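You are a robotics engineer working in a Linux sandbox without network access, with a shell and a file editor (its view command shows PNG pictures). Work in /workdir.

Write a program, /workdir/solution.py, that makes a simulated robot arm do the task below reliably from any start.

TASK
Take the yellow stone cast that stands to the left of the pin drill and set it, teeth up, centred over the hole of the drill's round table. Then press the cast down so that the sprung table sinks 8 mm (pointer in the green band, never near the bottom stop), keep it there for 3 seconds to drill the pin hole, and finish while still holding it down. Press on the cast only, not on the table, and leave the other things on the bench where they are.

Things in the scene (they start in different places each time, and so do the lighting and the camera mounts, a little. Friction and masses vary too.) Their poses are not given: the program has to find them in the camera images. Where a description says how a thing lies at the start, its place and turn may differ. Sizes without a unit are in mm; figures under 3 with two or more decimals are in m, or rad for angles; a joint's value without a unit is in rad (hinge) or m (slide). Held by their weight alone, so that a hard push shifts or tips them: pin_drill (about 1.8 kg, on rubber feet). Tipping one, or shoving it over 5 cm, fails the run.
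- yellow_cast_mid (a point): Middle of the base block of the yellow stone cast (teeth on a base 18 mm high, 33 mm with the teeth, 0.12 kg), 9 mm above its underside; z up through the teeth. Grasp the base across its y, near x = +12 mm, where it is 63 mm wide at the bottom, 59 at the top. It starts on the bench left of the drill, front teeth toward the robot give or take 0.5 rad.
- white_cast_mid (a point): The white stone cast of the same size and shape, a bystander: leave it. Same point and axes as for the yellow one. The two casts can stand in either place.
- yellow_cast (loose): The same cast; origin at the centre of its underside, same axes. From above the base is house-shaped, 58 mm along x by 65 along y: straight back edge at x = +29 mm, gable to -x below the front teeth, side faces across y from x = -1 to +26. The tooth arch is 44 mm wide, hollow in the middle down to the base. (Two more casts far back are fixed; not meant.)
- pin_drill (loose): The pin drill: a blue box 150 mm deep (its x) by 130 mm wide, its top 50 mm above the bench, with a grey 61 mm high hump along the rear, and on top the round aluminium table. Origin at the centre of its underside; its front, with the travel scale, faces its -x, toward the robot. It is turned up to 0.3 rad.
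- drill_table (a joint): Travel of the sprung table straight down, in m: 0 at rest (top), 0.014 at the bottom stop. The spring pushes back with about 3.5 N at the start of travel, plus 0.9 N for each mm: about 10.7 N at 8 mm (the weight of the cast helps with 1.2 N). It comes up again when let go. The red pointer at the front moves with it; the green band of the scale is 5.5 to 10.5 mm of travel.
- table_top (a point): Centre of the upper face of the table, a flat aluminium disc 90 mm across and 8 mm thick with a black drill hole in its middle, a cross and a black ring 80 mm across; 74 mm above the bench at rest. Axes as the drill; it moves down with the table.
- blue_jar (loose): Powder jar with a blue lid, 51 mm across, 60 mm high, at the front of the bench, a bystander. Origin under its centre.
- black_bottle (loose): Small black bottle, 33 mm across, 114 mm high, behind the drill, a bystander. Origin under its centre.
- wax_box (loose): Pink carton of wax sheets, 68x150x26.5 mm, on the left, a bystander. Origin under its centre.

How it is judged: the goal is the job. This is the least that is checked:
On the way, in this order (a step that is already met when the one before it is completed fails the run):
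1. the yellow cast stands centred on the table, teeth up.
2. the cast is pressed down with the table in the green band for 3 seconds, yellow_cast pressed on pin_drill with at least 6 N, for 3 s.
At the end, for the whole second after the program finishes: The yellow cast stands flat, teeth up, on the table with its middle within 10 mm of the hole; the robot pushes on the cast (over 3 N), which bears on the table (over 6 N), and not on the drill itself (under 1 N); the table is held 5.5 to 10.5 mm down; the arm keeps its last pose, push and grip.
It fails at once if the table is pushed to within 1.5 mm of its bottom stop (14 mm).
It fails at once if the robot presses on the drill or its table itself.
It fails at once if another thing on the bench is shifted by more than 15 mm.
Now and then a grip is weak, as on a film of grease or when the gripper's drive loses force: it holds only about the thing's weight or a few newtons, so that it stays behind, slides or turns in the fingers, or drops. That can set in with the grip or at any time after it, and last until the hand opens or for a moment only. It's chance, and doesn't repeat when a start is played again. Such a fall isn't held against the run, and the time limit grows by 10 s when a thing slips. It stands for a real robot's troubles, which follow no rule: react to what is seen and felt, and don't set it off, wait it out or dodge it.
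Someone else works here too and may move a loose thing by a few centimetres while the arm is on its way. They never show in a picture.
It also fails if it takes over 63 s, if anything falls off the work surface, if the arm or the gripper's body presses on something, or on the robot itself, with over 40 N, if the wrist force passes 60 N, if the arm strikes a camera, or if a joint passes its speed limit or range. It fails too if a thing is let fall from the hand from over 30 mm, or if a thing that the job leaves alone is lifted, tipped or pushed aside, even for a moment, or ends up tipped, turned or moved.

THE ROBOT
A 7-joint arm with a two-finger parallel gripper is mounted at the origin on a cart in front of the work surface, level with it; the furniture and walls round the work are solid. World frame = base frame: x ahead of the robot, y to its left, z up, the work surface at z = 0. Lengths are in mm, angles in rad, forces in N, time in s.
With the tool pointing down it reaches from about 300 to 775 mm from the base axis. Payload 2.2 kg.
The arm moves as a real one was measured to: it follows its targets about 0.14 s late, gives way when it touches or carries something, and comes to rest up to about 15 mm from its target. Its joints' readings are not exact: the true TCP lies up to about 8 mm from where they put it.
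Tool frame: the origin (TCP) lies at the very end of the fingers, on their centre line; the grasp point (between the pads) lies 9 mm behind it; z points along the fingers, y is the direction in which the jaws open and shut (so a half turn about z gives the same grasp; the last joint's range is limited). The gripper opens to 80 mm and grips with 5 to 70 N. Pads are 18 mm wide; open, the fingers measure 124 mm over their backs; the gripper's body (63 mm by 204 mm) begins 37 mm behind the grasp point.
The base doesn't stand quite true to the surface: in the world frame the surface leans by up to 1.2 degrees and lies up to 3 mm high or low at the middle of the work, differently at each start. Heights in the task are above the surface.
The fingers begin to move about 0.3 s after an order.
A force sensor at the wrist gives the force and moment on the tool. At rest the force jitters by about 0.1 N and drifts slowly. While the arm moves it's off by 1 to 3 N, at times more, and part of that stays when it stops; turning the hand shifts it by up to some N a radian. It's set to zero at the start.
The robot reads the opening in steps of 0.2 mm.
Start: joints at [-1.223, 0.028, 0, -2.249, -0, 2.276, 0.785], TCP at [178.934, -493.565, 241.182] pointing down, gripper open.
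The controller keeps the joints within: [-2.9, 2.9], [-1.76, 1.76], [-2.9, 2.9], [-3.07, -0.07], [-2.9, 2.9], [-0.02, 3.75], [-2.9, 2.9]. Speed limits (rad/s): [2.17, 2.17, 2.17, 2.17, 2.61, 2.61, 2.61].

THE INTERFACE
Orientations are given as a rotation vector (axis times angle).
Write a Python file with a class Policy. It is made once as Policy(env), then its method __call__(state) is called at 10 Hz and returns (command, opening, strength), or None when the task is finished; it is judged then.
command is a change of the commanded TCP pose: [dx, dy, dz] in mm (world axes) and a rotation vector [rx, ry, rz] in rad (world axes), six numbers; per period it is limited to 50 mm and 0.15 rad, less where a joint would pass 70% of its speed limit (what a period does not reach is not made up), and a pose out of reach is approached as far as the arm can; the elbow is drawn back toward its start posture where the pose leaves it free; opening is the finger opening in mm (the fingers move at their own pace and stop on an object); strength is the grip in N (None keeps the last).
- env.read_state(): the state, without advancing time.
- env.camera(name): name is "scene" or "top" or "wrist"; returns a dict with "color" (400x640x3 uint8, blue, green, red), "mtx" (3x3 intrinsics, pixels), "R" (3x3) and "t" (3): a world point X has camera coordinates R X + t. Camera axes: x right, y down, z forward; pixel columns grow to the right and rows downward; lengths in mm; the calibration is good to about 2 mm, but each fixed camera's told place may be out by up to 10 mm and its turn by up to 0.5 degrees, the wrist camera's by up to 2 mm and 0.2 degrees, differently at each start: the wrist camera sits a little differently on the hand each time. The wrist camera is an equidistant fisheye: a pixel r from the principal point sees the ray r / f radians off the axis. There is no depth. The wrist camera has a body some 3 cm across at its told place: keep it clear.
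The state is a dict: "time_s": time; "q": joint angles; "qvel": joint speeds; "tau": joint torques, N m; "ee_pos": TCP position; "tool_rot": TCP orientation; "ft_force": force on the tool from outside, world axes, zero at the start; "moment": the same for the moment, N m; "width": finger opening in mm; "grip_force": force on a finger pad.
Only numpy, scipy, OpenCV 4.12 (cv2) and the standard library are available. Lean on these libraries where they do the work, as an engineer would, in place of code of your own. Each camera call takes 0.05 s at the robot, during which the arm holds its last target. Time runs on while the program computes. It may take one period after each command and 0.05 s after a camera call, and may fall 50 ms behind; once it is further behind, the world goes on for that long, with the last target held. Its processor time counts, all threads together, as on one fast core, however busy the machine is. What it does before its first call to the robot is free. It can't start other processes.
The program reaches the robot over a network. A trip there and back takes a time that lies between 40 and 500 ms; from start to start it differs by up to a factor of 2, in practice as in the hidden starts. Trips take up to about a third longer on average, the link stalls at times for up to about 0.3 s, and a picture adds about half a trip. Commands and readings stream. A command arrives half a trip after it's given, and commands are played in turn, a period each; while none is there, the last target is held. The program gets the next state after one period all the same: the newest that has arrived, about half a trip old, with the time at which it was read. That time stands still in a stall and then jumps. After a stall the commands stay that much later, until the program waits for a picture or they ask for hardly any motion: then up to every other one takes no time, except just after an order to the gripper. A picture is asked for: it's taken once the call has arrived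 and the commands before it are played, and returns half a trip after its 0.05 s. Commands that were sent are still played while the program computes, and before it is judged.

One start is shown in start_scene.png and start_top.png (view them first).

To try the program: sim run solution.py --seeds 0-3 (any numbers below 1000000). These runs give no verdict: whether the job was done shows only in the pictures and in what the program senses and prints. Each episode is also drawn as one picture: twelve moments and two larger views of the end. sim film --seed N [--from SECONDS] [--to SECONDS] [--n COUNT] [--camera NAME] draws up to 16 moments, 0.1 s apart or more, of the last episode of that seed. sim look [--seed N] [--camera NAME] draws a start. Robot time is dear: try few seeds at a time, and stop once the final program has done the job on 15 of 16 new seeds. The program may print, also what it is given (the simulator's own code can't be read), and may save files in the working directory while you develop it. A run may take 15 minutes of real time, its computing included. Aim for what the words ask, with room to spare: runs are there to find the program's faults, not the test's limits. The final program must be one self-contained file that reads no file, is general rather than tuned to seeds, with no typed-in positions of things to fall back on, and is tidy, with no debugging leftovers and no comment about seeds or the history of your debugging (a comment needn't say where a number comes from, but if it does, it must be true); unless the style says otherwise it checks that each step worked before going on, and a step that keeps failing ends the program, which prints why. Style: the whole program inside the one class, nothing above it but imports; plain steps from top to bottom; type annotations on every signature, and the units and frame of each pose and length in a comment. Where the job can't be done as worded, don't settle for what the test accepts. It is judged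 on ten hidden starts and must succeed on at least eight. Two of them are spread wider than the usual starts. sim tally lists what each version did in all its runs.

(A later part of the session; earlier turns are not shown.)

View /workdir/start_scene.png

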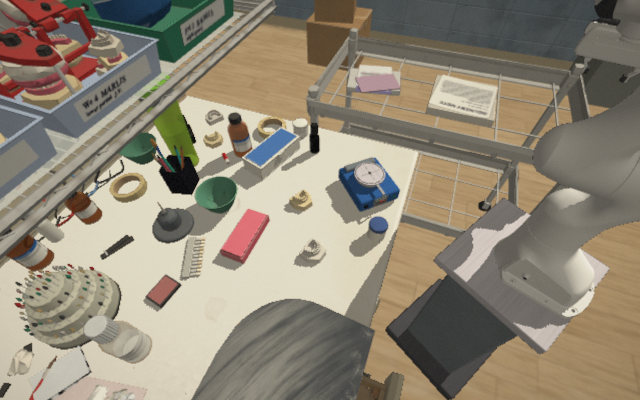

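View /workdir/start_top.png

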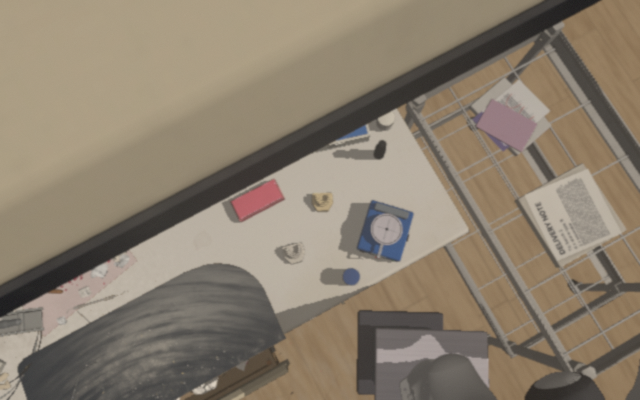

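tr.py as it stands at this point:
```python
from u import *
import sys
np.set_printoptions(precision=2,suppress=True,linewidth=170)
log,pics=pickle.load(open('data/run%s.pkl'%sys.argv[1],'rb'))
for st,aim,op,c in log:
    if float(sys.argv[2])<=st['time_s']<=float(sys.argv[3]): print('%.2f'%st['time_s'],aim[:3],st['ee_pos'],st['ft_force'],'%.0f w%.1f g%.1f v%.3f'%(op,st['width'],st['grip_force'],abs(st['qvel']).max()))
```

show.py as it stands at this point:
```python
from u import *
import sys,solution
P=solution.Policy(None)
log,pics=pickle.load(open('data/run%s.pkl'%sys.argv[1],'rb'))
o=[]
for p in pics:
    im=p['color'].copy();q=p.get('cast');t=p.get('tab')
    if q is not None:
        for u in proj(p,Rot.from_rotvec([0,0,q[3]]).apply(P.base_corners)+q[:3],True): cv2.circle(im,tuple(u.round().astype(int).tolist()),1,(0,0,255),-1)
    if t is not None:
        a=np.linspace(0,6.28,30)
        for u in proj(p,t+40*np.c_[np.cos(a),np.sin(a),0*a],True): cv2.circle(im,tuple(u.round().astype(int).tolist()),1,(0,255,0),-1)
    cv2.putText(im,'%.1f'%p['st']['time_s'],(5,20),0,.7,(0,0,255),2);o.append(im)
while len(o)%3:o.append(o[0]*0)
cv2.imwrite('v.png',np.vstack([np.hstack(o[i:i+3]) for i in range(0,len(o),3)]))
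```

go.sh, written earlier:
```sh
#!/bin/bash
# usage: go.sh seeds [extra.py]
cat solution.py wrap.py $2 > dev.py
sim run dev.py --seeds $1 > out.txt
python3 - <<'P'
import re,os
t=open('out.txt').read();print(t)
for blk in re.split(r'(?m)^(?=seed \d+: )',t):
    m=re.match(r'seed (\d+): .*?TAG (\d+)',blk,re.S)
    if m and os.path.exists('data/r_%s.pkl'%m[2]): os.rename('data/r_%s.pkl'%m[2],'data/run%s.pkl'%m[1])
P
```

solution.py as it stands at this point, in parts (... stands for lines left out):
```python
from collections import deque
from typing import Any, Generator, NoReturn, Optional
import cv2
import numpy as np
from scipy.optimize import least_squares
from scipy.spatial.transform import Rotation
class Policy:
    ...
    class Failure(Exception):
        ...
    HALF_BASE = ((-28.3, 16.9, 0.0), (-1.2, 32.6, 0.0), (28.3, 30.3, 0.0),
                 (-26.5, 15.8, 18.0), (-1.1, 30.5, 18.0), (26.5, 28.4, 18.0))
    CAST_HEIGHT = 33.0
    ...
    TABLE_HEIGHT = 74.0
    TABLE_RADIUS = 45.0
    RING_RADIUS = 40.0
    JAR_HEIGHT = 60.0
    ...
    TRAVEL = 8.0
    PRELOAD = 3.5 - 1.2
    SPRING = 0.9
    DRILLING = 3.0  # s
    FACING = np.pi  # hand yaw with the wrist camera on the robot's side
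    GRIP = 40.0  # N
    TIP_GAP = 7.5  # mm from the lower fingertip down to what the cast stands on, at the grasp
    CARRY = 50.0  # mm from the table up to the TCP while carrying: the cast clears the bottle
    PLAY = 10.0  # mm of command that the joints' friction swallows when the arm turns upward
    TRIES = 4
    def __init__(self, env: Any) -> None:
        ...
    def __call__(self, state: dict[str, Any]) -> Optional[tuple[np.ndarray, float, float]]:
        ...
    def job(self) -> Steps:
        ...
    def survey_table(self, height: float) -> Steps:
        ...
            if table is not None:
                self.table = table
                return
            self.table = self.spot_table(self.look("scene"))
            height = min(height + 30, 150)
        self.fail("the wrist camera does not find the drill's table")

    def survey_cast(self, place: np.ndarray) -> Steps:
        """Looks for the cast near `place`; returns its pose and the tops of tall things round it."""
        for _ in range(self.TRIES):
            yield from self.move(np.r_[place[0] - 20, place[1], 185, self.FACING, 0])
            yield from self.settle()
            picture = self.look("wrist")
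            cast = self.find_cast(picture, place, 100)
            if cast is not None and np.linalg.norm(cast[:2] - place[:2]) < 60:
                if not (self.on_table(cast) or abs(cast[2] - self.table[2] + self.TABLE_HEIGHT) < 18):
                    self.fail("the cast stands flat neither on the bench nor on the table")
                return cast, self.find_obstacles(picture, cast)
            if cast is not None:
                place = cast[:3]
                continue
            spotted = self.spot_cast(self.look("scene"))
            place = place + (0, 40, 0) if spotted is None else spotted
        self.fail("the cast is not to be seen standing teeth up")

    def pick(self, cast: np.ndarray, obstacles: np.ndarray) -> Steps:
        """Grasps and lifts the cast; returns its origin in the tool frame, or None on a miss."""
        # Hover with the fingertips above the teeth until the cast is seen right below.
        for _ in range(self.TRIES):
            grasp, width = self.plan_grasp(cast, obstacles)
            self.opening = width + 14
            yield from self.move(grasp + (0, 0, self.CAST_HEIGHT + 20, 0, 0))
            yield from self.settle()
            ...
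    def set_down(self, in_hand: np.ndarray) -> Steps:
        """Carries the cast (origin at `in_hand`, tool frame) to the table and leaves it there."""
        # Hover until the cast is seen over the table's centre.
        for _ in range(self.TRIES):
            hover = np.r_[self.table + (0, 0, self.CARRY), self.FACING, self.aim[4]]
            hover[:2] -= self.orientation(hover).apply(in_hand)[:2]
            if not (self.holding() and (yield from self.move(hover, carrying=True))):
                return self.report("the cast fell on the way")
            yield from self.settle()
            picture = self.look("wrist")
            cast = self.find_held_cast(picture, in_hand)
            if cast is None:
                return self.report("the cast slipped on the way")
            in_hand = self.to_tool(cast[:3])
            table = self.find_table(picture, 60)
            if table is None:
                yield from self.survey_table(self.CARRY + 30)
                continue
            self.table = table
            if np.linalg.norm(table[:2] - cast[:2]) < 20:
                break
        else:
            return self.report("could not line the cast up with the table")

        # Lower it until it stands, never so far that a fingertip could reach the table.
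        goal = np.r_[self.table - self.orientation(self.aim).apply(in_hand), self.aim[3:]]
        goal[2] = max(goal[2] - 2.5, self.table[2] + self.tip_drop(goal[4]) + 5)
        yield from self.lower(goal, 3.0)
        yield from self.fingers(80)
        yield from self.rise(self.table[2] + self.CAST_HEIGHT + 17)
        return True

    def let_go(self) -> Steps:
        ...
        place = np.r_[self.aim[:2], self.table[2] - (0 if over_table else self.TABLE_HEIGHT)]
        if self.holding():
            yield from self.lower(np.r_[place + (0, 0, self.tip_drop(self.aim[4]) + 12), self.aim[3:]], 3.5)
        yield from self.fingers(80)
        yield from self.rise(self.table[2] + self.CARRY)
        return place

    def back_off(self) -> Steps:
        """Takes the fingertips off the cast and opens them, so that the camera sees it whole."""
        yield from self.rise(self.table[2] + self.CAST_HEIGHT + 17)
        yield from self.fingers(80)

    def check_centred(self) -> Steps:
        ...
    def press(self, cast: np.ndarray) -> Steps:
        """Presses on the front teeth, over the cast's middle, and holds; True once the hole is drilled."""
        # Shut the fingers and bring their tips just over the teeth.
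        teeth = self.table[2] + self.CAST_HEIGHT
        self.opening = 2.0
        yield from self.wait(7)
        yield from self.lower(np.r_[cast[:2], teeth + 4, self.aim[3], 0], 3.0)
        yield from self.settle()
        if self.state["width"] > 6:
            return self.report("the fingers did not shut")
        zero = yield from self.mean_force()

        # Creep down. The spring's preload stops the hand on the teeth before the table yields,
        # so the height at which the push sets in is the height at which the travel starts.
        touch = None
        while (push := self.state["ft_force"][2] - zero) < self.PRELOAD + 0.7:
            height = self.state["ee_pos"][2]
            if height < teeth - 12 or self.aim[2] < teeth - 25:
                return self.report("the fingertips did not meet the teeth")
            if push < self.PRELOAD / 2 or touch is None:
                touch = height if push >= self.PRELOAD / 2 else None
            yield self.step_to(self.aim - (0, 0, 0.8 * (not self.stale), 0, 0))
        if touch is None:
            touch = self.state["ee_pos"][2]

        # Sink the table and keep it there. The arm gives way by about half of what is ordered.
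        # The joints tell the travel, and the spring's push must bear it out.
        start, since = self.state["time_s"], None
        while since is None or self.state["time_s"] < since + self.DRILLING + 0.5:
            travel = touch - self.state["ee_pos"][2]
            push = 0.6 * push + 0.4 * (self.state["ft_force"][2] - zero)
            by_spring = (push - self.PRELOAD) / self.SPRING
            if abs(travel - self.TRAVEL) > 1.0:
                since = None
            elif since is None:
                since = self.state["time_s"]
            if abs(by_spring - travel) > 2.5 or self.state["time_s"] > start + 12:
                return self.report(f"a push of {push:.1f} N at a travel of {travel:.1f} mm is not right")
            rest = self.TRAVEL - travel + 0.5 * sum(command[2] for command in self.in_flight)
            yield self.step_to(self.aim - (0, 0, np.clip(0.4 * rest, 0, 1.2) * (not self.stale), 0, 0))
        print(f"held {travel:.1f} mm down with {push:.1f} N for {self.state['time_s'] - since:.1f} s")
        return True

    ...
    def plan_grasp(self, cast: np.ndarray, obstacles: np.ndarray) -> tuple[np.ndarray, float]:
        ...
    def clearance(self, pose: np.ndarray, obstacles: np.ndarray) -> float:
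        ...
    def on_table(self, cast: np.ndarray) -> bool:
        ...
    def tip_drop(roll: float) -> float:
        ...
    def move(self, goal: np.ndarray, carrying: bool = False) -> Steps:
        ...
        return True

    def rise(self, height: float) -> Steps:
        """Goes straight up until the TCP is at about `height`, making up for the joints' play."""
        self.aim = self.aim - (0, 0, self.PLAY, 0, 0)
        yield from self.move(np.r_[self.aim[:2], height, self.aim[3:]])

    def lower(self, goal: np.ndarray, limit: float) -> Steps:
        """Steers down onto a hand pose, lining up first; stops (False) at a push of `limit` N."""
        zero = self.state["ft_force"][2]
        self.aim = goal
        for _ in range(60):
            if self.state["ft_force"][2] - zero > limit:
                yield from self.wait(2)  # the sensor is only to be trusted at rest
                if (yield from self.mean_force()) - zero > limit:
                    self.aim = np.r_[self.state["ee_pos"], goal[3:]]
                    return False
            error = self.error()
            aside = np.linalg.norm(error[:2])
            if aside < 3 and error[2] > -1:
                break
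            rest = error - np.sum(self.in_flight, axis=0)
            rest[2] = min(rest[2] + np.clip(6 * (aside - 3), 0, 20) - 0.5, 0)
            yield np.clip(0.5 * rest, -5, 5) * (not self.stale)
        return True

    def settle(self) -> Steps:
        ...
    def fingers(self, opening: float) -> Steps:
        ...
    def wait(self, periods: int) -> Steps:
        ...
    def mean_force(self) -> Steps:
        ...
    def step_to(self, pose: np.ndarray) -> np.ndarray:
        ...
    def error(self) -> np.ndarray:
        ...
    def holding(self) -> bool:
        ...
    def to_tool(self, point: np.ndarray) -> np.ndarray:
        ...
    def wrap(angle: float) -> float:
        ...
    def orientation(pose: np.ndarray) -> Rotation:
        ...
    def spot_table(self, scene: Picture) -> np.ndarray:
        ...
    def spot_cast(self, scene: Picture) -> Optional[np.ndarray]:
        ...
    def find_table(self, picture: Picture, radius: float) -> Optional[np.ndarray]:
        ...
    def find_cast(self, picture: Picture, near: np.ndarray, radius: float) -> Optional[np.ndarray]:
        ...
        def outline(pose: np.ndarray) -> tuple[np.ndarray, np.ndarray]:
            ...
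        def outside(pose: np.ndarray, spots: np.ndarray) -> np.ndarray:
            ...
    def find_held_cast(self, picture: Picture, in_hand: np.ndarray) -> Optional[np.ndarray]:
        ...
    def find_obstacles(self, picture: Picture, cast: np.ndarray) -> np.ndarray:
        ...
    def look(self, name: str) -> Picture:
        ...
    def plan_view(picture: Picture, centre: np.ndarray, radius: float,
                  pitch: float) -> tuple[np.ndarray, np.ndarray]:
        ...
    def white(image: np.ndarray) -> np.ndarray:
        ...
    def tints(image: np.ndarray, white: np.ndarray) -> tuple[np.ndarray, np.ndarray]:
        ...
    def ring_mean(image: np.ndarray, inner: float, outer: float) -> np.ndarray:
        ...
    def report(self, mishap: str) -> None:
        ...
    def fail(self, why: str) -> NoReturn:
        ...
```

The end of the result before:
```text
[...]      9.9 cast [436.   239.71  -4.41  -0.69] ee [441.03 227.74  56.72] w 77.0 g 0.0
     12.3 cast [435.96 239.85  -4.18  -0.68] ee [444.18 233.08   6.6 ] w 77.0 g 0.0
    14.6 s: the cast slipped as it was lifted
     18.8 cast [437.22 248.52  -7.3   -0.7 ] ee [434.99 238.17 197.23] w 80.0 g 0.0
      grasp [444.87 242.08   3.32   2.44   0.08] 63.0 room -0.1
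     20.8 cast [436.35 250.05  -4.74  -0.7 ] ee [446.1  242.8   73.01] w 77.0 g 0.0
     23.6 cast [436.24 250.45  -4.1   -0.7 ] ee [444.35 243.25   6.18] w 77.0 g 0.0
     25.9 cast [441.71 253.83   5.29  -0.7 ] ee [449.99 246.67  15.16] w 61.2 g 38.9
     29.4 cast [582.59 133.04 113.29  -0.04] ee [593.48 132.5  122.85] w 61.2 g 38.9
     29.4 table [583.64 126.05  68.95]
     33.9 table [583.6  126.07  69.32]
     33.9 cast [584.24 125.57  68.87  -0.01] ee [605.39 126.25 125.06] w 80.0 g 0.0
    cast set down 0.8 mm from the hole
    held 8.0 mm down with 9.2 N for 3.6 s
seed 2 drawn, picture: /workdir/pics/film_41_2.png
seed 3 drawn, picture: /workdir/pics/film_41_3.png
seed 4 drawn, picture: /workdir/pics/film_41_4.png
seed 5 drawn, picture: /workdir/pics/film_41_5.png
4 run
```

```bash
cd /workdir; python3 tr.py 5 12.2 16 | cut -c1-120; echo; python3 tr.py 2 18.6 38 | cut -c1-120 | awk 'NR%2'; python3 show.py 5
```

View /workdir/v.png

```text
12.52 [443.73 233.36   6.21] [444.27 233.05   6.54] [ 1.04 -1.59 -0.15] 38 w77.0 g0.0 v0.003
12.61 [443.73 233.36   6.21] [444.29 233.06   6.55] [ 1.26 -1.28 -0.17] 38 w77.0 g0.0 v0.004
12.71 [443.73 233.36   6.21] [444.32 233.05   6.56] [ 0.82 -1.55 -0.11] 38 w77.0 g0.0 v0.007
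12.82 [443.73 233.36   6.21] [444.34 233.     6.56] [ 1.26 -1.23  0.15] 38 w77.0 g0.0 v0.007
12.91 [443.73 233.36   6.21] [444.36 232.98   6.56] [ 1.32 -1.47 -0.23] 38 w73.6 g0.0 v0.009
13.01 [443.73 233.36   6.21] [444.37 232.97   6.56] [ 1.1  -1.66  0.01] 38 w64.6 g0.0 v0.008
13.11 [443.73 233.36   6.21] [444.37 232.98   6.53] [ 0.8  -1.62  0.05] 38 w61.2 g39.0 v0.007
13.22 [443.73 233.36   6.21] [444.36 232.98   6.53] [ 0.97 -1.76  0.04] 38 w61.2 g39.0 v0.006
13.31 [443.73 233.36   6.21] [445.69 233.21   7.14] [ 1.14 -2.62  3.43] 38 w61.0 g12.5 v0.033
13.41 [443.73 233.36  -1.5 ] [446.99 232.68   7.59] [ 1.15 -2.34  2.87] 38 w60.8 g10.3 v0.010
13.52 [443.73 233.36   3.95] [447.19 232.51   7.64] [ 1.04 -2.43  3.03] 38 w60.8 g10.3 v0.002
13.60 [443.73 233.36  10.47] [447.19 232.52   7.64] [ 0.87 -2.49  2.9 ] 38 w60.8 g10.3 v0.006
13.70 [443.73 233.36  15.92] [447.22 232.52   7.66] [ 0.68 -2.57  2.4 ] 38 w60.8 g10.3 v0.008
13.81 [443.73 233.36  18.21] [447.69 232.7    7.91] [ 1.18 -2.86  2.24] 38 w60.6 g10.3 v0.022
13.92 [443.73 233.36  18.21] [449.36 233.44   9.52] [ 1.23 -2.43  2.25] 38 w59.7 g10.3 v0.040
14.02 [443.73 233.36  18.21] [451.63 234.5   13.37] [ 1.87 -1.65  1.5 ] 38 w52.4 g1.8 v0.102
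14.11 [443.73 233.36  18.21] [452.7  235.19  17.64] [ 0.97 -1.41  0.28] 38 w45.8 g0.1 v0.101
14.20 [443.73 233.36  18.21] [453.05 236.    19.93] [ 1.39 -1.68 -0.05] 38 w43.0 g10.3 v0.026
14.31 [443.73 233.36  18.21] [452.72 236.42  20.05] [ 1.72 -1.92  0.03] 38 w43.0 g10.3 v0.004
14.66 [443.73 233.36  18.21] [452.69 236.43  20.04] [ 1.52 -1.68 -0.13] 38 w43.0 g10.3 v0.003
14.77 [443.73 233.36  18.21] [452.69 236.43  20.04] [ 1.41 -1.7  -0.08] 38 w43.0 g10.3 v0.003
14.87 [443.73 233.36  18.21] [452.69 236.43  20.04] [ 1.52 -1.72 -0.12] 38 w43.0 g10.3 v0.003
14.96 [443.73 233.36  18.21] [452.69 236.43  20.04] [ 1.66 -1.33 -0.04] 80 w43.0 g10.3 v0.002
15.06 [443.73 233.36  18.21] [452.69 236.42  20.04] [ 1.28 -1.64 -0.37] 80 w43.0 g10.3 v0.005
15.16 [443.73 233.36  18.21] [452.69 236.42  20.04] [ 1.41 -1.58 -0.15] 80 w43.0 g10.3 v0.004
15.26 [443.73 233.36  18.21] [452.69 236.42  20.05] [ 1.36 -1.66 -0.26] 80 w43.0 g10.3 v0.004
15.26 [443.73 233.36  18.21] [452.69 236.42  20.05] [ 1.36 -1.66 -0.26] 80 w43.0 g10.3 v0.004
15.47 [443.73 233.36  18.21] [452.53 236.34  19.99] [ 1.   -1.31 -0.17] 80 w46.4 g0.0 v0.008
15.56 [443.73 233.36  18.21] [452.38 236.45  19.96] [ 1.02 -1.33 -0.28] 80 w54.6 g0.0 v0.005
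15.67 [443.73 233.36  18.21] [452.26 236.61  19.95] [ 1.32 -1.73 -0.03] 80 w65.3 g0.0 v0.006
15.76 [443.73 233.36  18.21] [452.23 236.66  19.95] [ 1.   -1.34 -0.46] 80 w74.5 g0.0 v0.004
15.86 [443.73 233.36  10.81] [452.24 236.65  19.95] [ 1.41 -1.67 -0.23] 80 w79.4 g0.0 v0.005
15.97 [443.73 233.36  17.94] [452.26 236.61  19.95] [ 1.21 -1.92 -0.23] 80 w80.0 g0.0 v0.003

18.89 [562.99 163.82  76.81] [571.98 169.13 121.19] [-1.05  0.18 -1.08] 38 w61.2 g39.3 v0.003
18.97 [562.99 163.82  76.81] [571.96 169.13 121.16] [-0.68  0.41 -1.16] 38 w61.2 g39.3 v0.016
19.30 [562.99 163.82  76.81] [565.09 166.1  111.77] [-0.72 -0.27 -1.38] 38 w61.2 g39.3 v0.097
19.49 [562.99 163.82  76.81] [562.31 164.64 108.1 ] [-1.08 -0.19 -1.89] 38 w61.2 g39.3 v0.028
19.70 [562.99 163.82  76.81] [561.4  164.46 106.72] [-0.83 -0.25 -1.31] 38 w61.2 g39.3 v0.070
19.90 [562.99 163.82  76.81] [559.32 163.68 100.48] [-1.39  0.06 -1.39] 38 w61.2 g39.3 v0.115
20.10 [562.99 163.82  76.81] [558.37 162.8   89.91] [-1.01 -0.21 -1.57] 38 w61.2 g39.3 v0.108
20.30 [562.99 163.82  76.81] [557.28 162.29  81.12] [-1.07 -0.39 -1.71] 38 w61.2 g39.3 v0.046
20.50 [562.99 163.82  76.81] [557.39 162.46  80.15] [-0.96 -0.14 -1.6 ] 38 w61.2 g39.3 v0.016
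20.70 [562.99 163.82  76.81] [559.28 163.19  81.6 ] [-0.83  0.07 -1.59] 38 w61.2 g39.3 v0.026
20.90 [562.99 163.82  76.81] [561.33 163.73  82.35] [-1.27 -0.71 -1.23] 38 w61.2 g39.3 v0.025
21.10 [562.99 163.82  76.81] [562.28 163.96  81.64] [-0.74  0.16 -1.39] 38 w61.2 g39.3 v0.023
21.30 [562.99 163.82  76.81] [562.17 163.98  78.65] [-1.75 -0.1   1.69] 38 w61.2 g39.5 v0.036
21.50 [562.99 163.82  76.81] [563.36 164.23  78.76] [-1.12 -0.17  0.14] 38 w61.2 g39.3 v0.007
21.69 [562.99 163.82  76.81] [563.46 164.25  78.78] [-1.29 -0.32 -0.01] 38 w61.2 g39.3 v0.005
21.90 [562.99 163.82  76.81] [563.48 164.26  78.79] [-1.42 -0.49  0.13] 38 w61.2 g39.3 v0.006
22.10 [562.99 163.82  76.81] [563.5  164.26  78.8 ] [-1.39 -0.51  0.15] 38 w61.2 g39.3 v0.007
22.30 [562.99 163.82  76.81] [563.49 164.26  78.77] [-1.17 -0.37  1.13] 38 w61.2 g39.4 v0.002
22.50 [562.99 163.82  76.81] [563.49 164.25  78.75] [-1.7  -0.68  1.37] 38 w61.2 g39.4 v0.004
22.70 [562.99 163.82  76.81] [563.49 164.25  78.74] [-1.52 -0.68  1.89] 38 w61.2 g39.4 v0.002
22.89 [562.99 163.82  76.81] [563.48 164.25  78.68] [-1.61 -0.94  2.29] 38 w61.2 g39.5 v0.002
23.09 [562.99 163.82  76.81] [563.48 164.25  78.46] [-1.48 -0.57  2.35] 38 w61.2 g39.5 v0.005
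23.30 [563.48 164.26  78.43] [563.48 164.26  78.43] [-1.52 -0.68  2.58] 80 w61.2 g39.5 v0.002
23.50 [563.48 164.26  78.43] [563.48 164.26  78.43] [-1.93 -0.62  2.75] 80 w61.2 g39.5 v0.004
23.70 [563.48 164.26  78.43] [563.48 164.26  78.43] [-1.77 -0.79  2.77] 80 w61.2 g39.5 v0.002
23.90 [563.48 164.26  78.43] [563.34 164.36  78.02] [-1.12 -0.29  0.64] 80 w66.6 g0.0 v0.023
24.10 [563.48 164.26  70.72] [562.71 164.78  75.2 ] [-0.81 -0.38 -0.07] 80 w79.6 g0.0 v0.025
24.30 [563.48 164.26  85.32] [563.   164.89  74.45] [-0.85 -0.11  0.3 ] 80 w80.0 g0.0 v0.005
24.50 [563.48 164.26 104.92] [563.87 165.12  75.1 ] [-1.   -0.58  0.06] 80 w80.0 g0.0 v0.023
24.70 [563.48 164.26 119.52] [567.72 166.28  79.18] [-0.96 -0.66 -1.02] 80 w80.0 g0.0 v0.109
24.89 [563.48 164.26 121.81] [570.72 167.26  93.12] [-0.35 -0.16 -0.55] 80 w80.0 g0.0 v0.202
25.10 [563.48 164.26 121.81] [571.76 167.68 113.56] [-0.7  -0.51  0.44] 80 w80.0 g0.0 v0.157
25.30 [563.48 164.26 121.81] [572.05 167.82 122.09] [-1.   -0.12 -0.14] 80 w80.0 g0.0 v0.013
25.92 [563.48 164.26 121.81] [571.82 167.73 122.04] [-0.9  -0.33 -0.1 ] 2 w80.0 g0.0 v0.002
26.12 [563.48 164.26 121.81] [571.82 167.74 122.04] [-1.04 -0.34 -0.09] 2 w80.0 g0.0 v0.002
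26.32 [563.48 164.26 121.81] [571.82 167.75 122.04] [-0.82 -0.27 -0.21] 2 w75.3 g0.0 v0.003
26.52 [553.05 164.11 108.9 ] [571.82 167.75 122.04] [-1.01 -0.25 -0.41] 2 w56.1 g0.0 v0.003
26.72 [553.05 164.11 108.9 ] [571.75 167.74 122.02] [-0.98 -0.38 -0.2 ] 2 w36.0 g0.0 v0.011
26.91 [553.05 164.11 108.9 ] [569.07 166.97 120.05] [-0.78 -0.3   0.11] 2 w16.9 g0.0 v0.074
27.12 [553.05 164.11 108.9 ] [561.72 165.59 117.99] [-1.26 -0.24 -0.39] 2 w2.6 g0.0 v0.089
27.32 [553.05 164.11 108.9 ] [558.36 165.07 119.5 ] [-0.71 -0.2   0.09] 2 w1.9 g0.0 v0.040
27.52 [553.05 164.11 108.9 ] [555.98 164.17 120.11] [-0.69 -0.18 -0.  ] 2 w1.9 g0.0 v0.057
27.72 [553.05 164.11 108.9 ] [553.98 163.37 119.29] [-0.67  0.1   0.53] 2 w1.9 g0.0 v0.076
27.92 [553.05 164.11 108.9 ] [552.19 162.64 116.22] [-1.12 -0.25 -0.11] 2 w1.9 g0.0 v0.071
28.11 [553.05 164.11 108.9 ] [550.93 162.12 114.49] [-0.98 -0.16  0.22] 2 w1.9 g0.0 v0.009
28.32 [553.05 164.11 108.9 ] [550.95 162.22 114.46] [-0.82 -0.19  0.16] 2 w1.9 g0.0 v0.009
28.52 [553.05 164.11 108.9 ] [551.21 162.35 114.36] [-0.5  -0.33  0.01] 2 w1.9 g0.0 v0.020
28.72 [553.05 164.11 108.9 ] [550.92 162.25 113.76] [-0.38 -0.59 -0.  ] 2 w1.9 g0.0 v0.018
28.91 [553.05 164.11 108.9 ] [550.58 162.59 112.71] [-0.85 -0.08  0.41] 2 w1.9 g0.0 v0.018
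29.12 [553.05 164.11 108.9 ] [550.36 163.15 110.36] [-0.64 -0.4  -0.05] 2 w1.9 g0.0 v0.025
29.32 [553.05 164.11 108.9 ] [550.27 163.39 108.57] [-0.99 -0.53 -0.01] 2 w1.9 g0.0 v0.009
29.52 [553.05 164.11 108.9 ] [550.23 163.38 108.35] [-1.18 -0.38  0.03] 2 w1.9 g0.0 v0.003
29.72 [553.05 164.11 108.9 ] [550.23 163.38 108.35] [-1.3  -0.19  0.1 ] 2 w1.9 g0.0 v0.001
29.92 [553.05 164.11 108.9 ] [550.23 163.38 108.35] [-1.06 -0.36 -0.02] 2 w1.9 g0.0 v0.004
30.12 [553.05 164.11 107.3 ] [550.23 163.38 108.35] [-1.18 -0.35  0.13] 2 w1.9 g0.0 v0.002
30.32 [553.05 164.11 105.7 ] [550.23 163.38 108.34] [-1.05 -0.27  0.1 ] 2 w1.9 g0.0 v0.003
30.52 [553.05 164.11 104.1 ] [550.26 163.38 107.68] [-1.11 -0.34  0.29] 2 w1.9 g0.0 v0.013
30.72 [553.05 164.11 102.5 ] [550.22 163.36 105.96] [-1.35 -0.57  0.16] 2 w1.9 g0.0 v0.022
30.92 [553.05 164.11 100.9 ] [550.17 163.32 104.14] [-0.87 -0.5   0.01] 2 w1.9 g0.0 v0.018
31.12 [553.05 164.11  99.3 ] [550.14 163.3  102.56] [-0.69 -0.45  0.19] 2 w1.9 g0.0 v0.018
31.32 [553.05 164.11  97.7 ] [550.2  163.36 102.22] [-1.72 -0.88  2.02] 2 w1.9 g1.0 v0.001
31.52 [553.05 164.11  96.1 ] [550.21 163.36 102.21] [-1.71 -0.89  2.28] 2 w1.9 g1.1 v0.003
31.71 [553.05 164.11  94.5 ] [550.34 163.4  101.78] [-1.88 -0.74  2.93] 2 w1.9 g1.3 v0.011
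31.92 [553.05 164.11  92.5 ] [550.43 163.45 100.98] [-2.13 -0.49  3.24] 2 w1.9 g1.6 v0.013
32.12 [553.05 164.11  90.1 ] [550.54 163.49 100.36] [-2.62 -0.47  3.66] 2 w1.9 g1.9 v0.010
32.32 [553.05 164.11  87.72] [550.67 163.55  99.56] [-2.51 -0.33  4.49] 2 w1.9 g2.3 v0.017
32.48 [553.05 164.11  85.86] [550.78 163.59  98.72] [-2.86 -0.56  5.56] 2 w1.9 g2.6 v0.015
32.71 [553.05 164.11  84.57] [550.95 163.66  97.59] [-3.22 -0.79  6.52] 2 w1.9 g3.1 v0.017
32.92 [553.05 164.11  83.53] [551.08 163.71  96.81] [-3.69 -0.82  7.12] 2 w1.9 g3.4 v0.009
33.12 [553.05 164.11  82.65] [551.17 163.75  96.32] [-3.54 -0.77  7.35] 2 w1.9 g3.6 v0.007
33.32 [553.05 164.11  81.94] [551.24 163.77  95.91] [-3.63 -0.61  7.59] 2 w1.9 g3.8 v0.005
33.52 [553.05 164.11  81.4 ] [551.3  163.8   95.56] [-3.51 -0.89  8.16] 2 w1.9 g4.0 v0.005
33.72 [553.05 164.11  80.96] [551.35 163.81  95.28] [-3.83 -0.78  8.38] 2 w1.9 g4.1 v0.005
33.92 [553.05 164.11  80.61] [551.39 163.83  95.07] [-3.86 -1.05  8.47] 2 w1.9 g4.2 v0.002
34.11 [553.05 164.11  80.32] [551.42 163.84  94.9 ] [-3.49 -1.06  8.67] 2 w1.9 g4.2 v0.004
34.32 [553.05 164.11  80.1 ] [551.45 163.85  94.76] [-3.67 -0.97  8.82] 2 w1.9 g4.3 v0.004
34.47 [553.05 164.11  79.92] [551.46 163.85  94.67] [-3.51 -0.88  8.82] 2 w1.9 g4.3 v0.003
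34.72 [553.05 164.11  79.78] [551.48 163.86  94.56] [-3.78 -1.04  8.78] 2 w1.9 g4.4 v0.002
34.91 [553.05 164.11  79.68] [551.5  163.87  94.46] [-3.71 -1.23  8.74] 2 w1.9 g4.4 v0.003
35.12 [553.05 164.11  79.6 ] [551.51 163.88  94.42] [-4.06 -1.08  9.08] 2 w1.9 g4.4 v0.002
35.32 [553.05 164.11  79.52] [551.52 163.88  94.39] [-3.55 -1.01  9.04] 2 w1.9 g4.5 v0.004
35.52 [553.05 164.11  79.47] [551.54 163.88  94.35] [-3.77 -1.19  9.14] 2 w1.9 g4.5 v0.002
35.72 [553.05 164.11  79.42] [551.55 163.88  94.33] [-3.74 -1.31  8.88] 2 w1.9 g4.5 v0.002
35.92 [553.05 164.11  79.38] [551.55 163.88  94.31] [-3.72 -0.92  8.88] 2 w1.9 g4.5 v0.002
36.12 [553.05 164.11  79.34] [551.56 163.89  94.29] [-3.7  -0.91  9.26] 2 w1.9 g4.5 v0.001
36.32 [553.05 164.11  79.32] [551.57 163.89  94.28] [-3.68 -0.96  9.03] 2 w1.9 g4.5 v0.003
36.52 [553.05 164.11  79.3 ] [551.57 163.9   94.27] [-3.83 -1.09  8.88] 2 w1.9 g4.5 v0.003
36.72 [553.05 164.11  79.28] [551.58 163.89  94.26] [-3.72 -0.95  9.04] 2 w1.9 g4.5 v0.002
36.92 [553.05 164.11  79.26] [551.59 163.9   94.25] [-3.63 -0.99  9.13] 2 w1.9 g4.5 v0.003
37.12 [553.05 164.11  79.25] [551.59 163.9   94.24] [-3.62 -0.78  9.03] 2 w1.9 g4.5 v0.002
37.32 [553.05 164.11  79.24] [551.59 163.9   94.24] [-3.71 -1.08  9.05] 2 w1.9 g4.5 v0.002
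```

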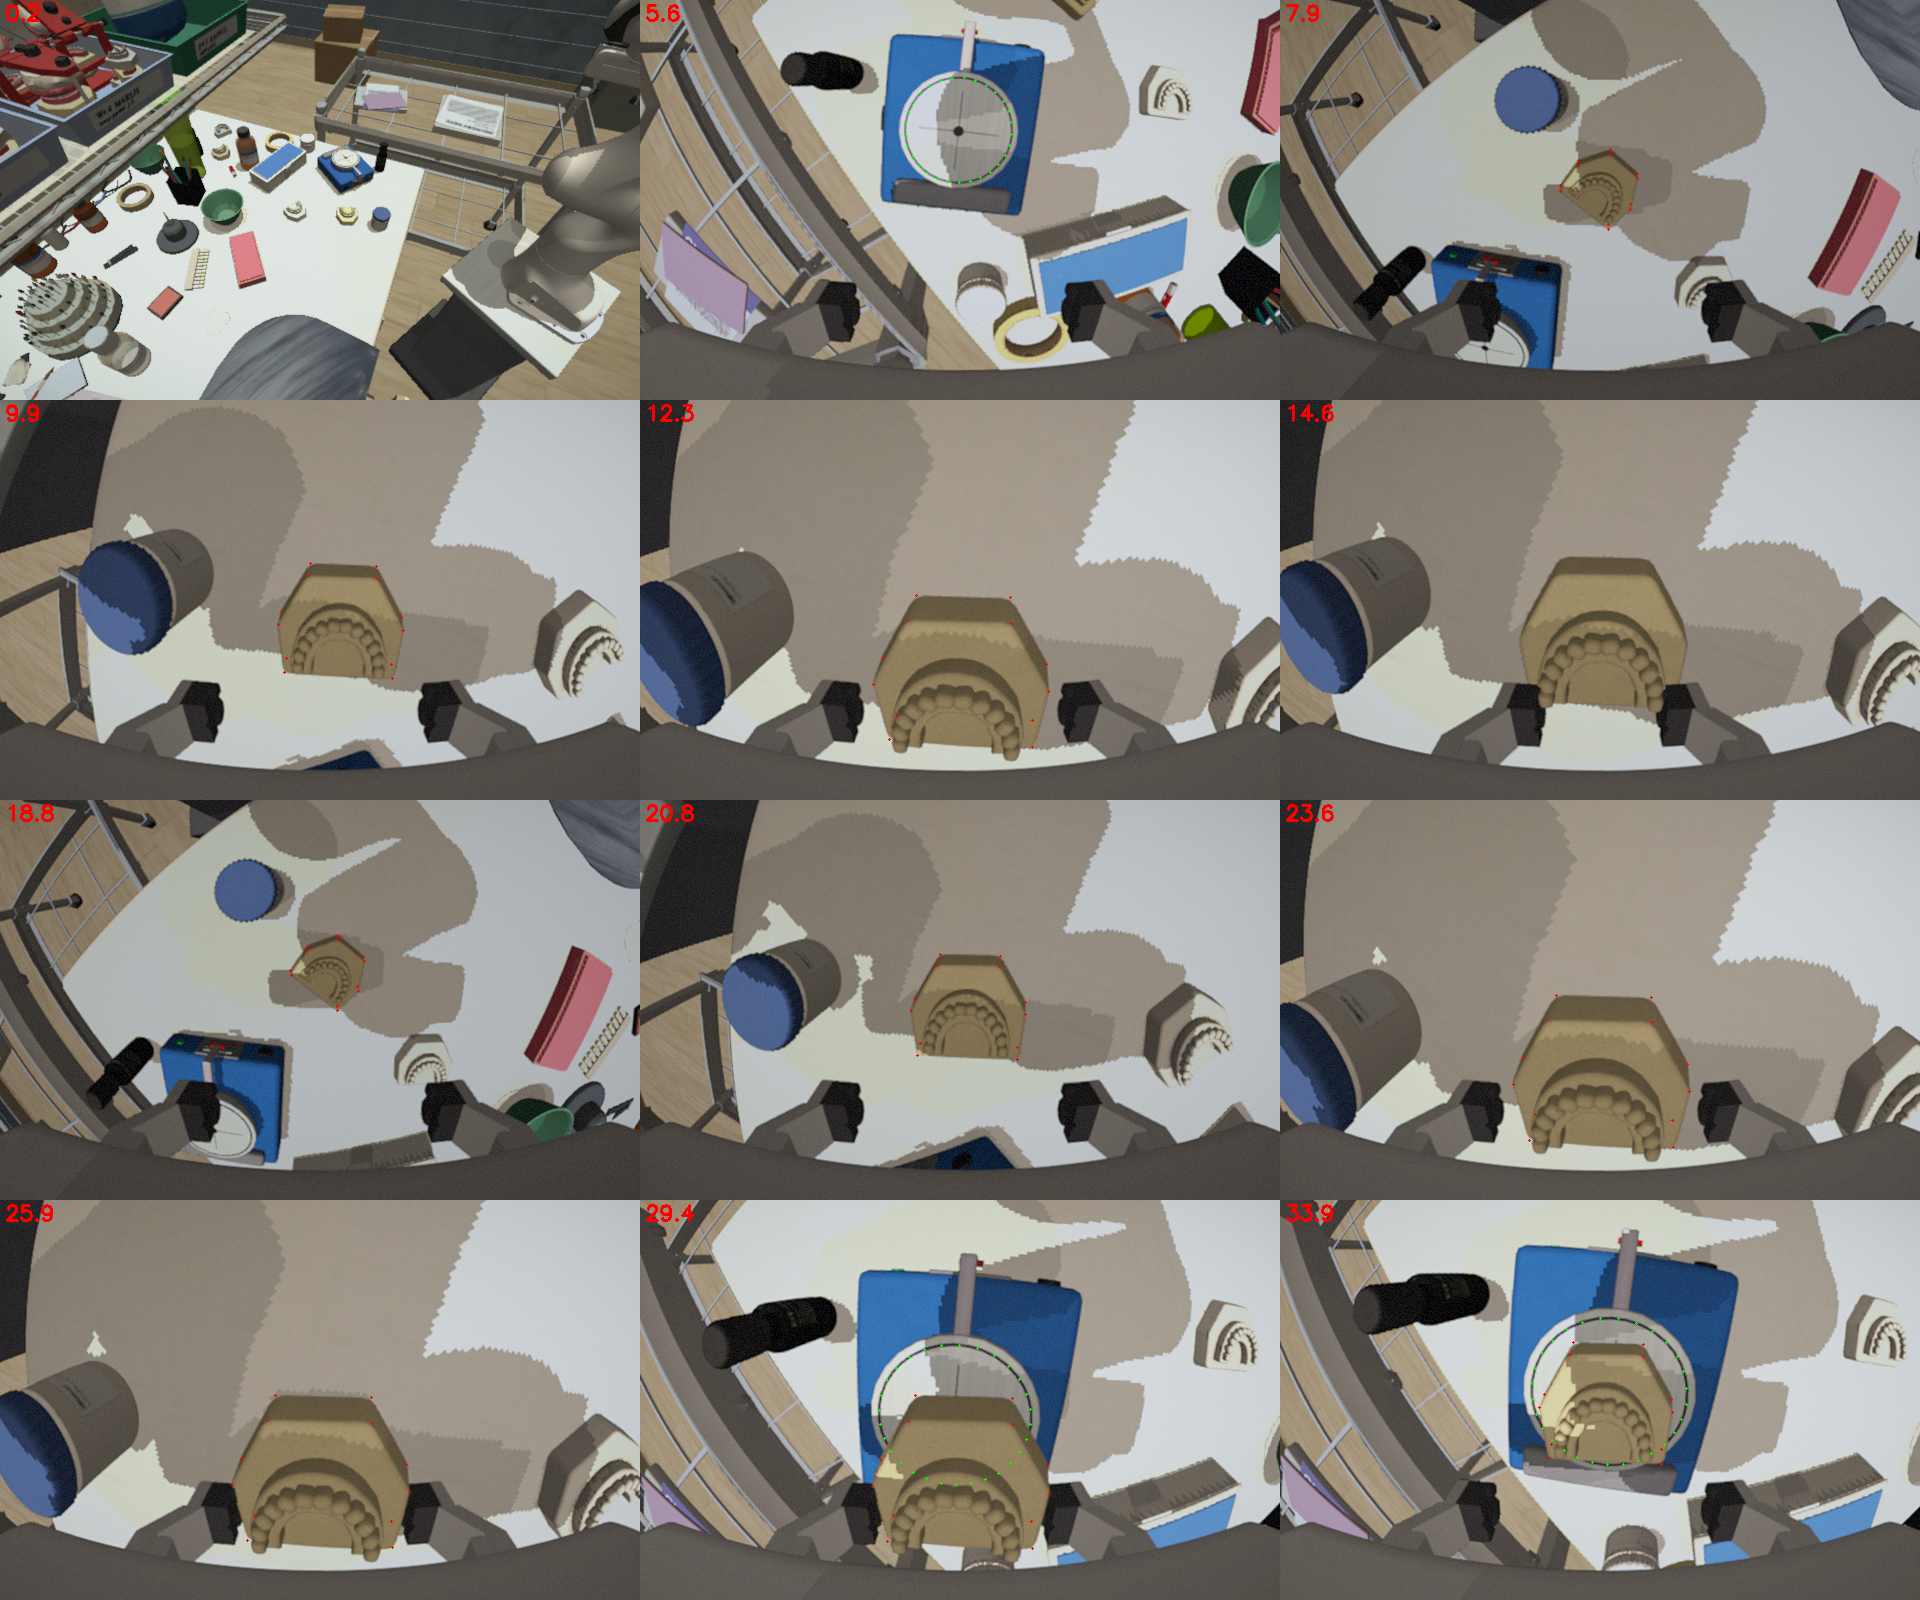

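```bash
cd /workdir; python3 - <<'E'
s=open('solution.py').read()
def between(a,b,new):
    global s
    i=s.index(a);j=s.index(b,i);s=s[:i]+new+s[j:]
def rep(a,b):
    global s
    assert a in s,a
    s=s.replace(a,b)
between("        goal[2] = max(goal[2] - 2.5","    def back_off",'''        goal[2] = max(goal[2], self.table[2] + self.tip_drop(goal[4]) + 5)
        yield from self.lower(goal, 3.0)
        yield from self.release(self.table[2] + self.CAST_HEIGHT + 17)
        return True

    def let_go(self) -> Steps:
        """Frees the hand after a mishap, lowering the cast first if it still hangs in the fingers.

        Returns the place at which to look for the cast.
        """
        place = np.r_[self.state["ee_pos"][:2], self.table[2] - self.TABLE_HEIGHT]
        yield from self.settle()
        if self.holding():
            from_table = np.linalg.norm(self.aim[:2] - self.table[:2])
            floor = self.table[2] if from_table < self.TABLE_RADIUS + 30 else place[2]
            height = min(floor + self.tip_drop(self.aim[4]) + 12, self.state["ee_pos"][2])
            yield from self.lower(np.r_[self.aim[:2], height, self.aim[3:]], 3.0)
        yield from self.release(self.table[2] + self.CARRY)
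        return place

    def release(self, height: float) -> Steps:
        """Opens the hand and goes up to `height`, easing off first so that it can't spring down."""
        yield np.array([0, 0, self.PLAY / 2, 0, 0, 0])
        yield from self.fingers(80)
        yield from self.rise(height, self.PLAY / 2)

''')
between("    def rise(","    def lower(",'''    def rise(self, height: float, play: float = PLAY) -> Steps:
        """Goes straight up until the TCP is at about `height`, making up for `play` mm of friction."""
        self.aim = self.aim - (0, 0, play, 0, 0)
        yield from self.move(np.r_[self.aim[:2], height, self.aim[3:]])

''')
between("    def survey_cast(","    def pick(",'''    def survey_cast(self, place: np.ndarray) -> Steps:
        """Looks for the cast near `place`; returns its pose and the tops of tall things round it."""
        bench = self.table[2] - self.TABLE_HEIGHT
        for _ in range(self.TRIES):
            yield from self.move(np.r_[place[0] - 20, place[1], 185, self.FACING, 0])
            yield from self.settle()
            picture = self.look("wrist")
            cast = self.find_cast(picture, np.r_[place[:2], bench], 120)
            if cast is None or abs(cast[2] - bench) > 18:
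                cast = self.find_cast(picture, self.table, 60)
                cast = cast if cast is not None and self.on_table(cast) else None
            if cast is None:
                spotted = self.spot_cast(self.look("scene"))
                place = place + (0, 60, 0) if spotted is None else spotted
            elif np.linalg.norm(cast[:2] - place[:2]) > 60:
                place = cast[:3]
            else:
                return cast, self.find_obstacles(picture, cast)
        self.fail("the cast is not to be seen standing teeth up on the bench or the table")

''')
rep("teeth + 4, self.aim[3]","teeth + 3, self.aim[3]")
open('solution.py','w').write(s)
E
cat >> wrap.py <<'E'
    def release(s,h):
        zs=[];g=super().release(h);f0=s.state['ft_force'][2]
        for c in g:
            zs.append(s.state['ee_pos'][2]); yield c
        print('  release: lowest tip over table %.1f'%(min(zs)-s.table[2]-s.tip_drop(s.aim[4])))
    def press(s,c):
        n=len(s._log); r=yield from super().press(c)
        print('  press: final z - table %.1f, xy off'%(s.state['ee_pos'][2]-s.table[2]),s.state['ee_pos'][:2]-c[:2]); return r
E
cat > sm.sh <<'E'
grep -vE "^ +[0-9.]+ (cast|table) |TAG|printed:|drawn" out.txt | sed 's/peaks (forces smoothed over 0.04 s; joint_speed as a share of its limit)//'
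E
./go.sh 10-17 >/dev/null; bash sm.sh
```

```text
seed 10: ran (58.87 s, 1.08 s of it while the program computed)
  : {'wrist_N': 9.72, 'joint_speed': 0.34}
      grasp [468.67 405.99   6.32   3.56   0.  ] 63.0 room 99.6
    15.3 s: the cast slipped as it was lifted
      release: lowest tip over table -49.7
      grasp [466.76 405.9    7.17   3.6    0.  ] 63.0 room 110.3
    26.2 s: the cast slipped as it was lifted
      release: lowest tip over table -49.5
      grasp [464.44 405.38   7.46   3.62   0.  ] 63.0 room 112.8
      release: lowest tip over table 7.1
    cast set down 0.5 mm from the hole
    held 8.0 mm down with 9.5 N for 3.5 s
      press: final z - table 23.1, xy off [1.88 0.25]
seed 11: ran (48.09 s, 0.8 s of it while the program computed)
  : {'wrist_N': 9.68, 'joint_speed': 0.51}
      grasp [384.22 322.78   0.44   3.96   0.  ] 56.0 room 59.6
    14.6 s: the cast slipped as it was lifted
      release: lowest tip over table -56.1
      grasp [384.39 321.7    1.31   3.96   0.  ] 56.0 room 19.3
      release: lowest tip over table 6.9
    cast set down 1.7 mm from the hole
    held 8.0 mm down with 9.1 N for 3.5 s
      press: final z - table 22.4, xy off [-0.52 -0.12]
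seed 12: ran (36.71 s, 0.62 s of it while the program computed)
  : {'wrist_N': 9.71, 'joint_speed': 0.36}
      grasp [480.72 424.8    5.56   2.54   0.  ] 63.0 room 7.5
      release: lowest tip over table 8.4
    cast set down 1.9 mm from the hole
    held 8.0 mm down with 9.3 N for 3.5 s
      press: final z - table 20.6, xy off [1.73 0.05]
seed 13: ran (38.06 s, 0.57 s of it while the program computed)
  : {'wrist_N': 9.54, 'joint_speed': 0.67}; upsets: ['yellow_cast was moved 32 mm at 6.7 s']
      grasp [555.2  402.32   7.63   1.18   0.  ] 56.0 room 12.9
      release: lowest tip over table 9.0
    cast set down 1.5 mm from the hole
    held 8.0 mm down with 9.3 N for 3.5 s
      press: final z - table 21.2, xy off [-0.55  0.28]
seed 14: ran (35.09 s, 0.57 s of it while the program computed)
  : {'wrist_N': 9.89, 'joint_speed': 0.48}
      grasp [506.86 424.78   5.44   2.15   0.  ] 56.0 room 25.7
      release: lowest tip over table 9.0
    cast set down 2.0 mm from the hole
    held 8.0 mm down with 9.8 N for 3.5 s
      press: final z - table 21.5, xy off [0.26 0.04]
seed 15: ran (37.08 s, 0.57 s of it while the program computed)
  : {'wrist_N': 9.49, 'joint_speed': 0.34}
      grasp [354.23 383.46   3.47   2.79   0.  ] 63.0 room 93.9
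      release: lowest tip over table 7.4
    cast set down 2.6 mm from the hole
    held 8.0 mm down with 9.0 N for 3.5 s
      press: final z - table 20.9, xy off [2.07 0.47]
seed 16: ran (36.48 s, 0.56 s of it while the program computed)
  : {'wrist_N': 9.97, 'joint_speed': 0.33}; upsets: ['yellow_cast was moved 20 mm at 6.4 s']
      grasp [453.85 421.16   7.21   3.82   0.  ] 63.0 room 139.2
      release: lowest tip over table 8.0
    cast set down 2.8 mm from the hole
    held 8.0 mm down with 9.5 N for 3.6 s
      press: final z - table 20.9, xy off [ 0.18 -0.28]
seed 17: ran (36.43 s, 0.54 s of it while the program computed)
  : {'wrist_N': 9.53, 'joint_speed': 0.32}
      grasp [336.01 396.97   8.42   3.53   0.  ] 63.0 room 35.8
      release: lowest tip over table 7.3
    cast set down 1.9 mm from the hole
    held 8.0 mm down with 8.9 N for 3.5 s
      press: final z - table 21.3, xy off [1.23 0.94]
8 run
```

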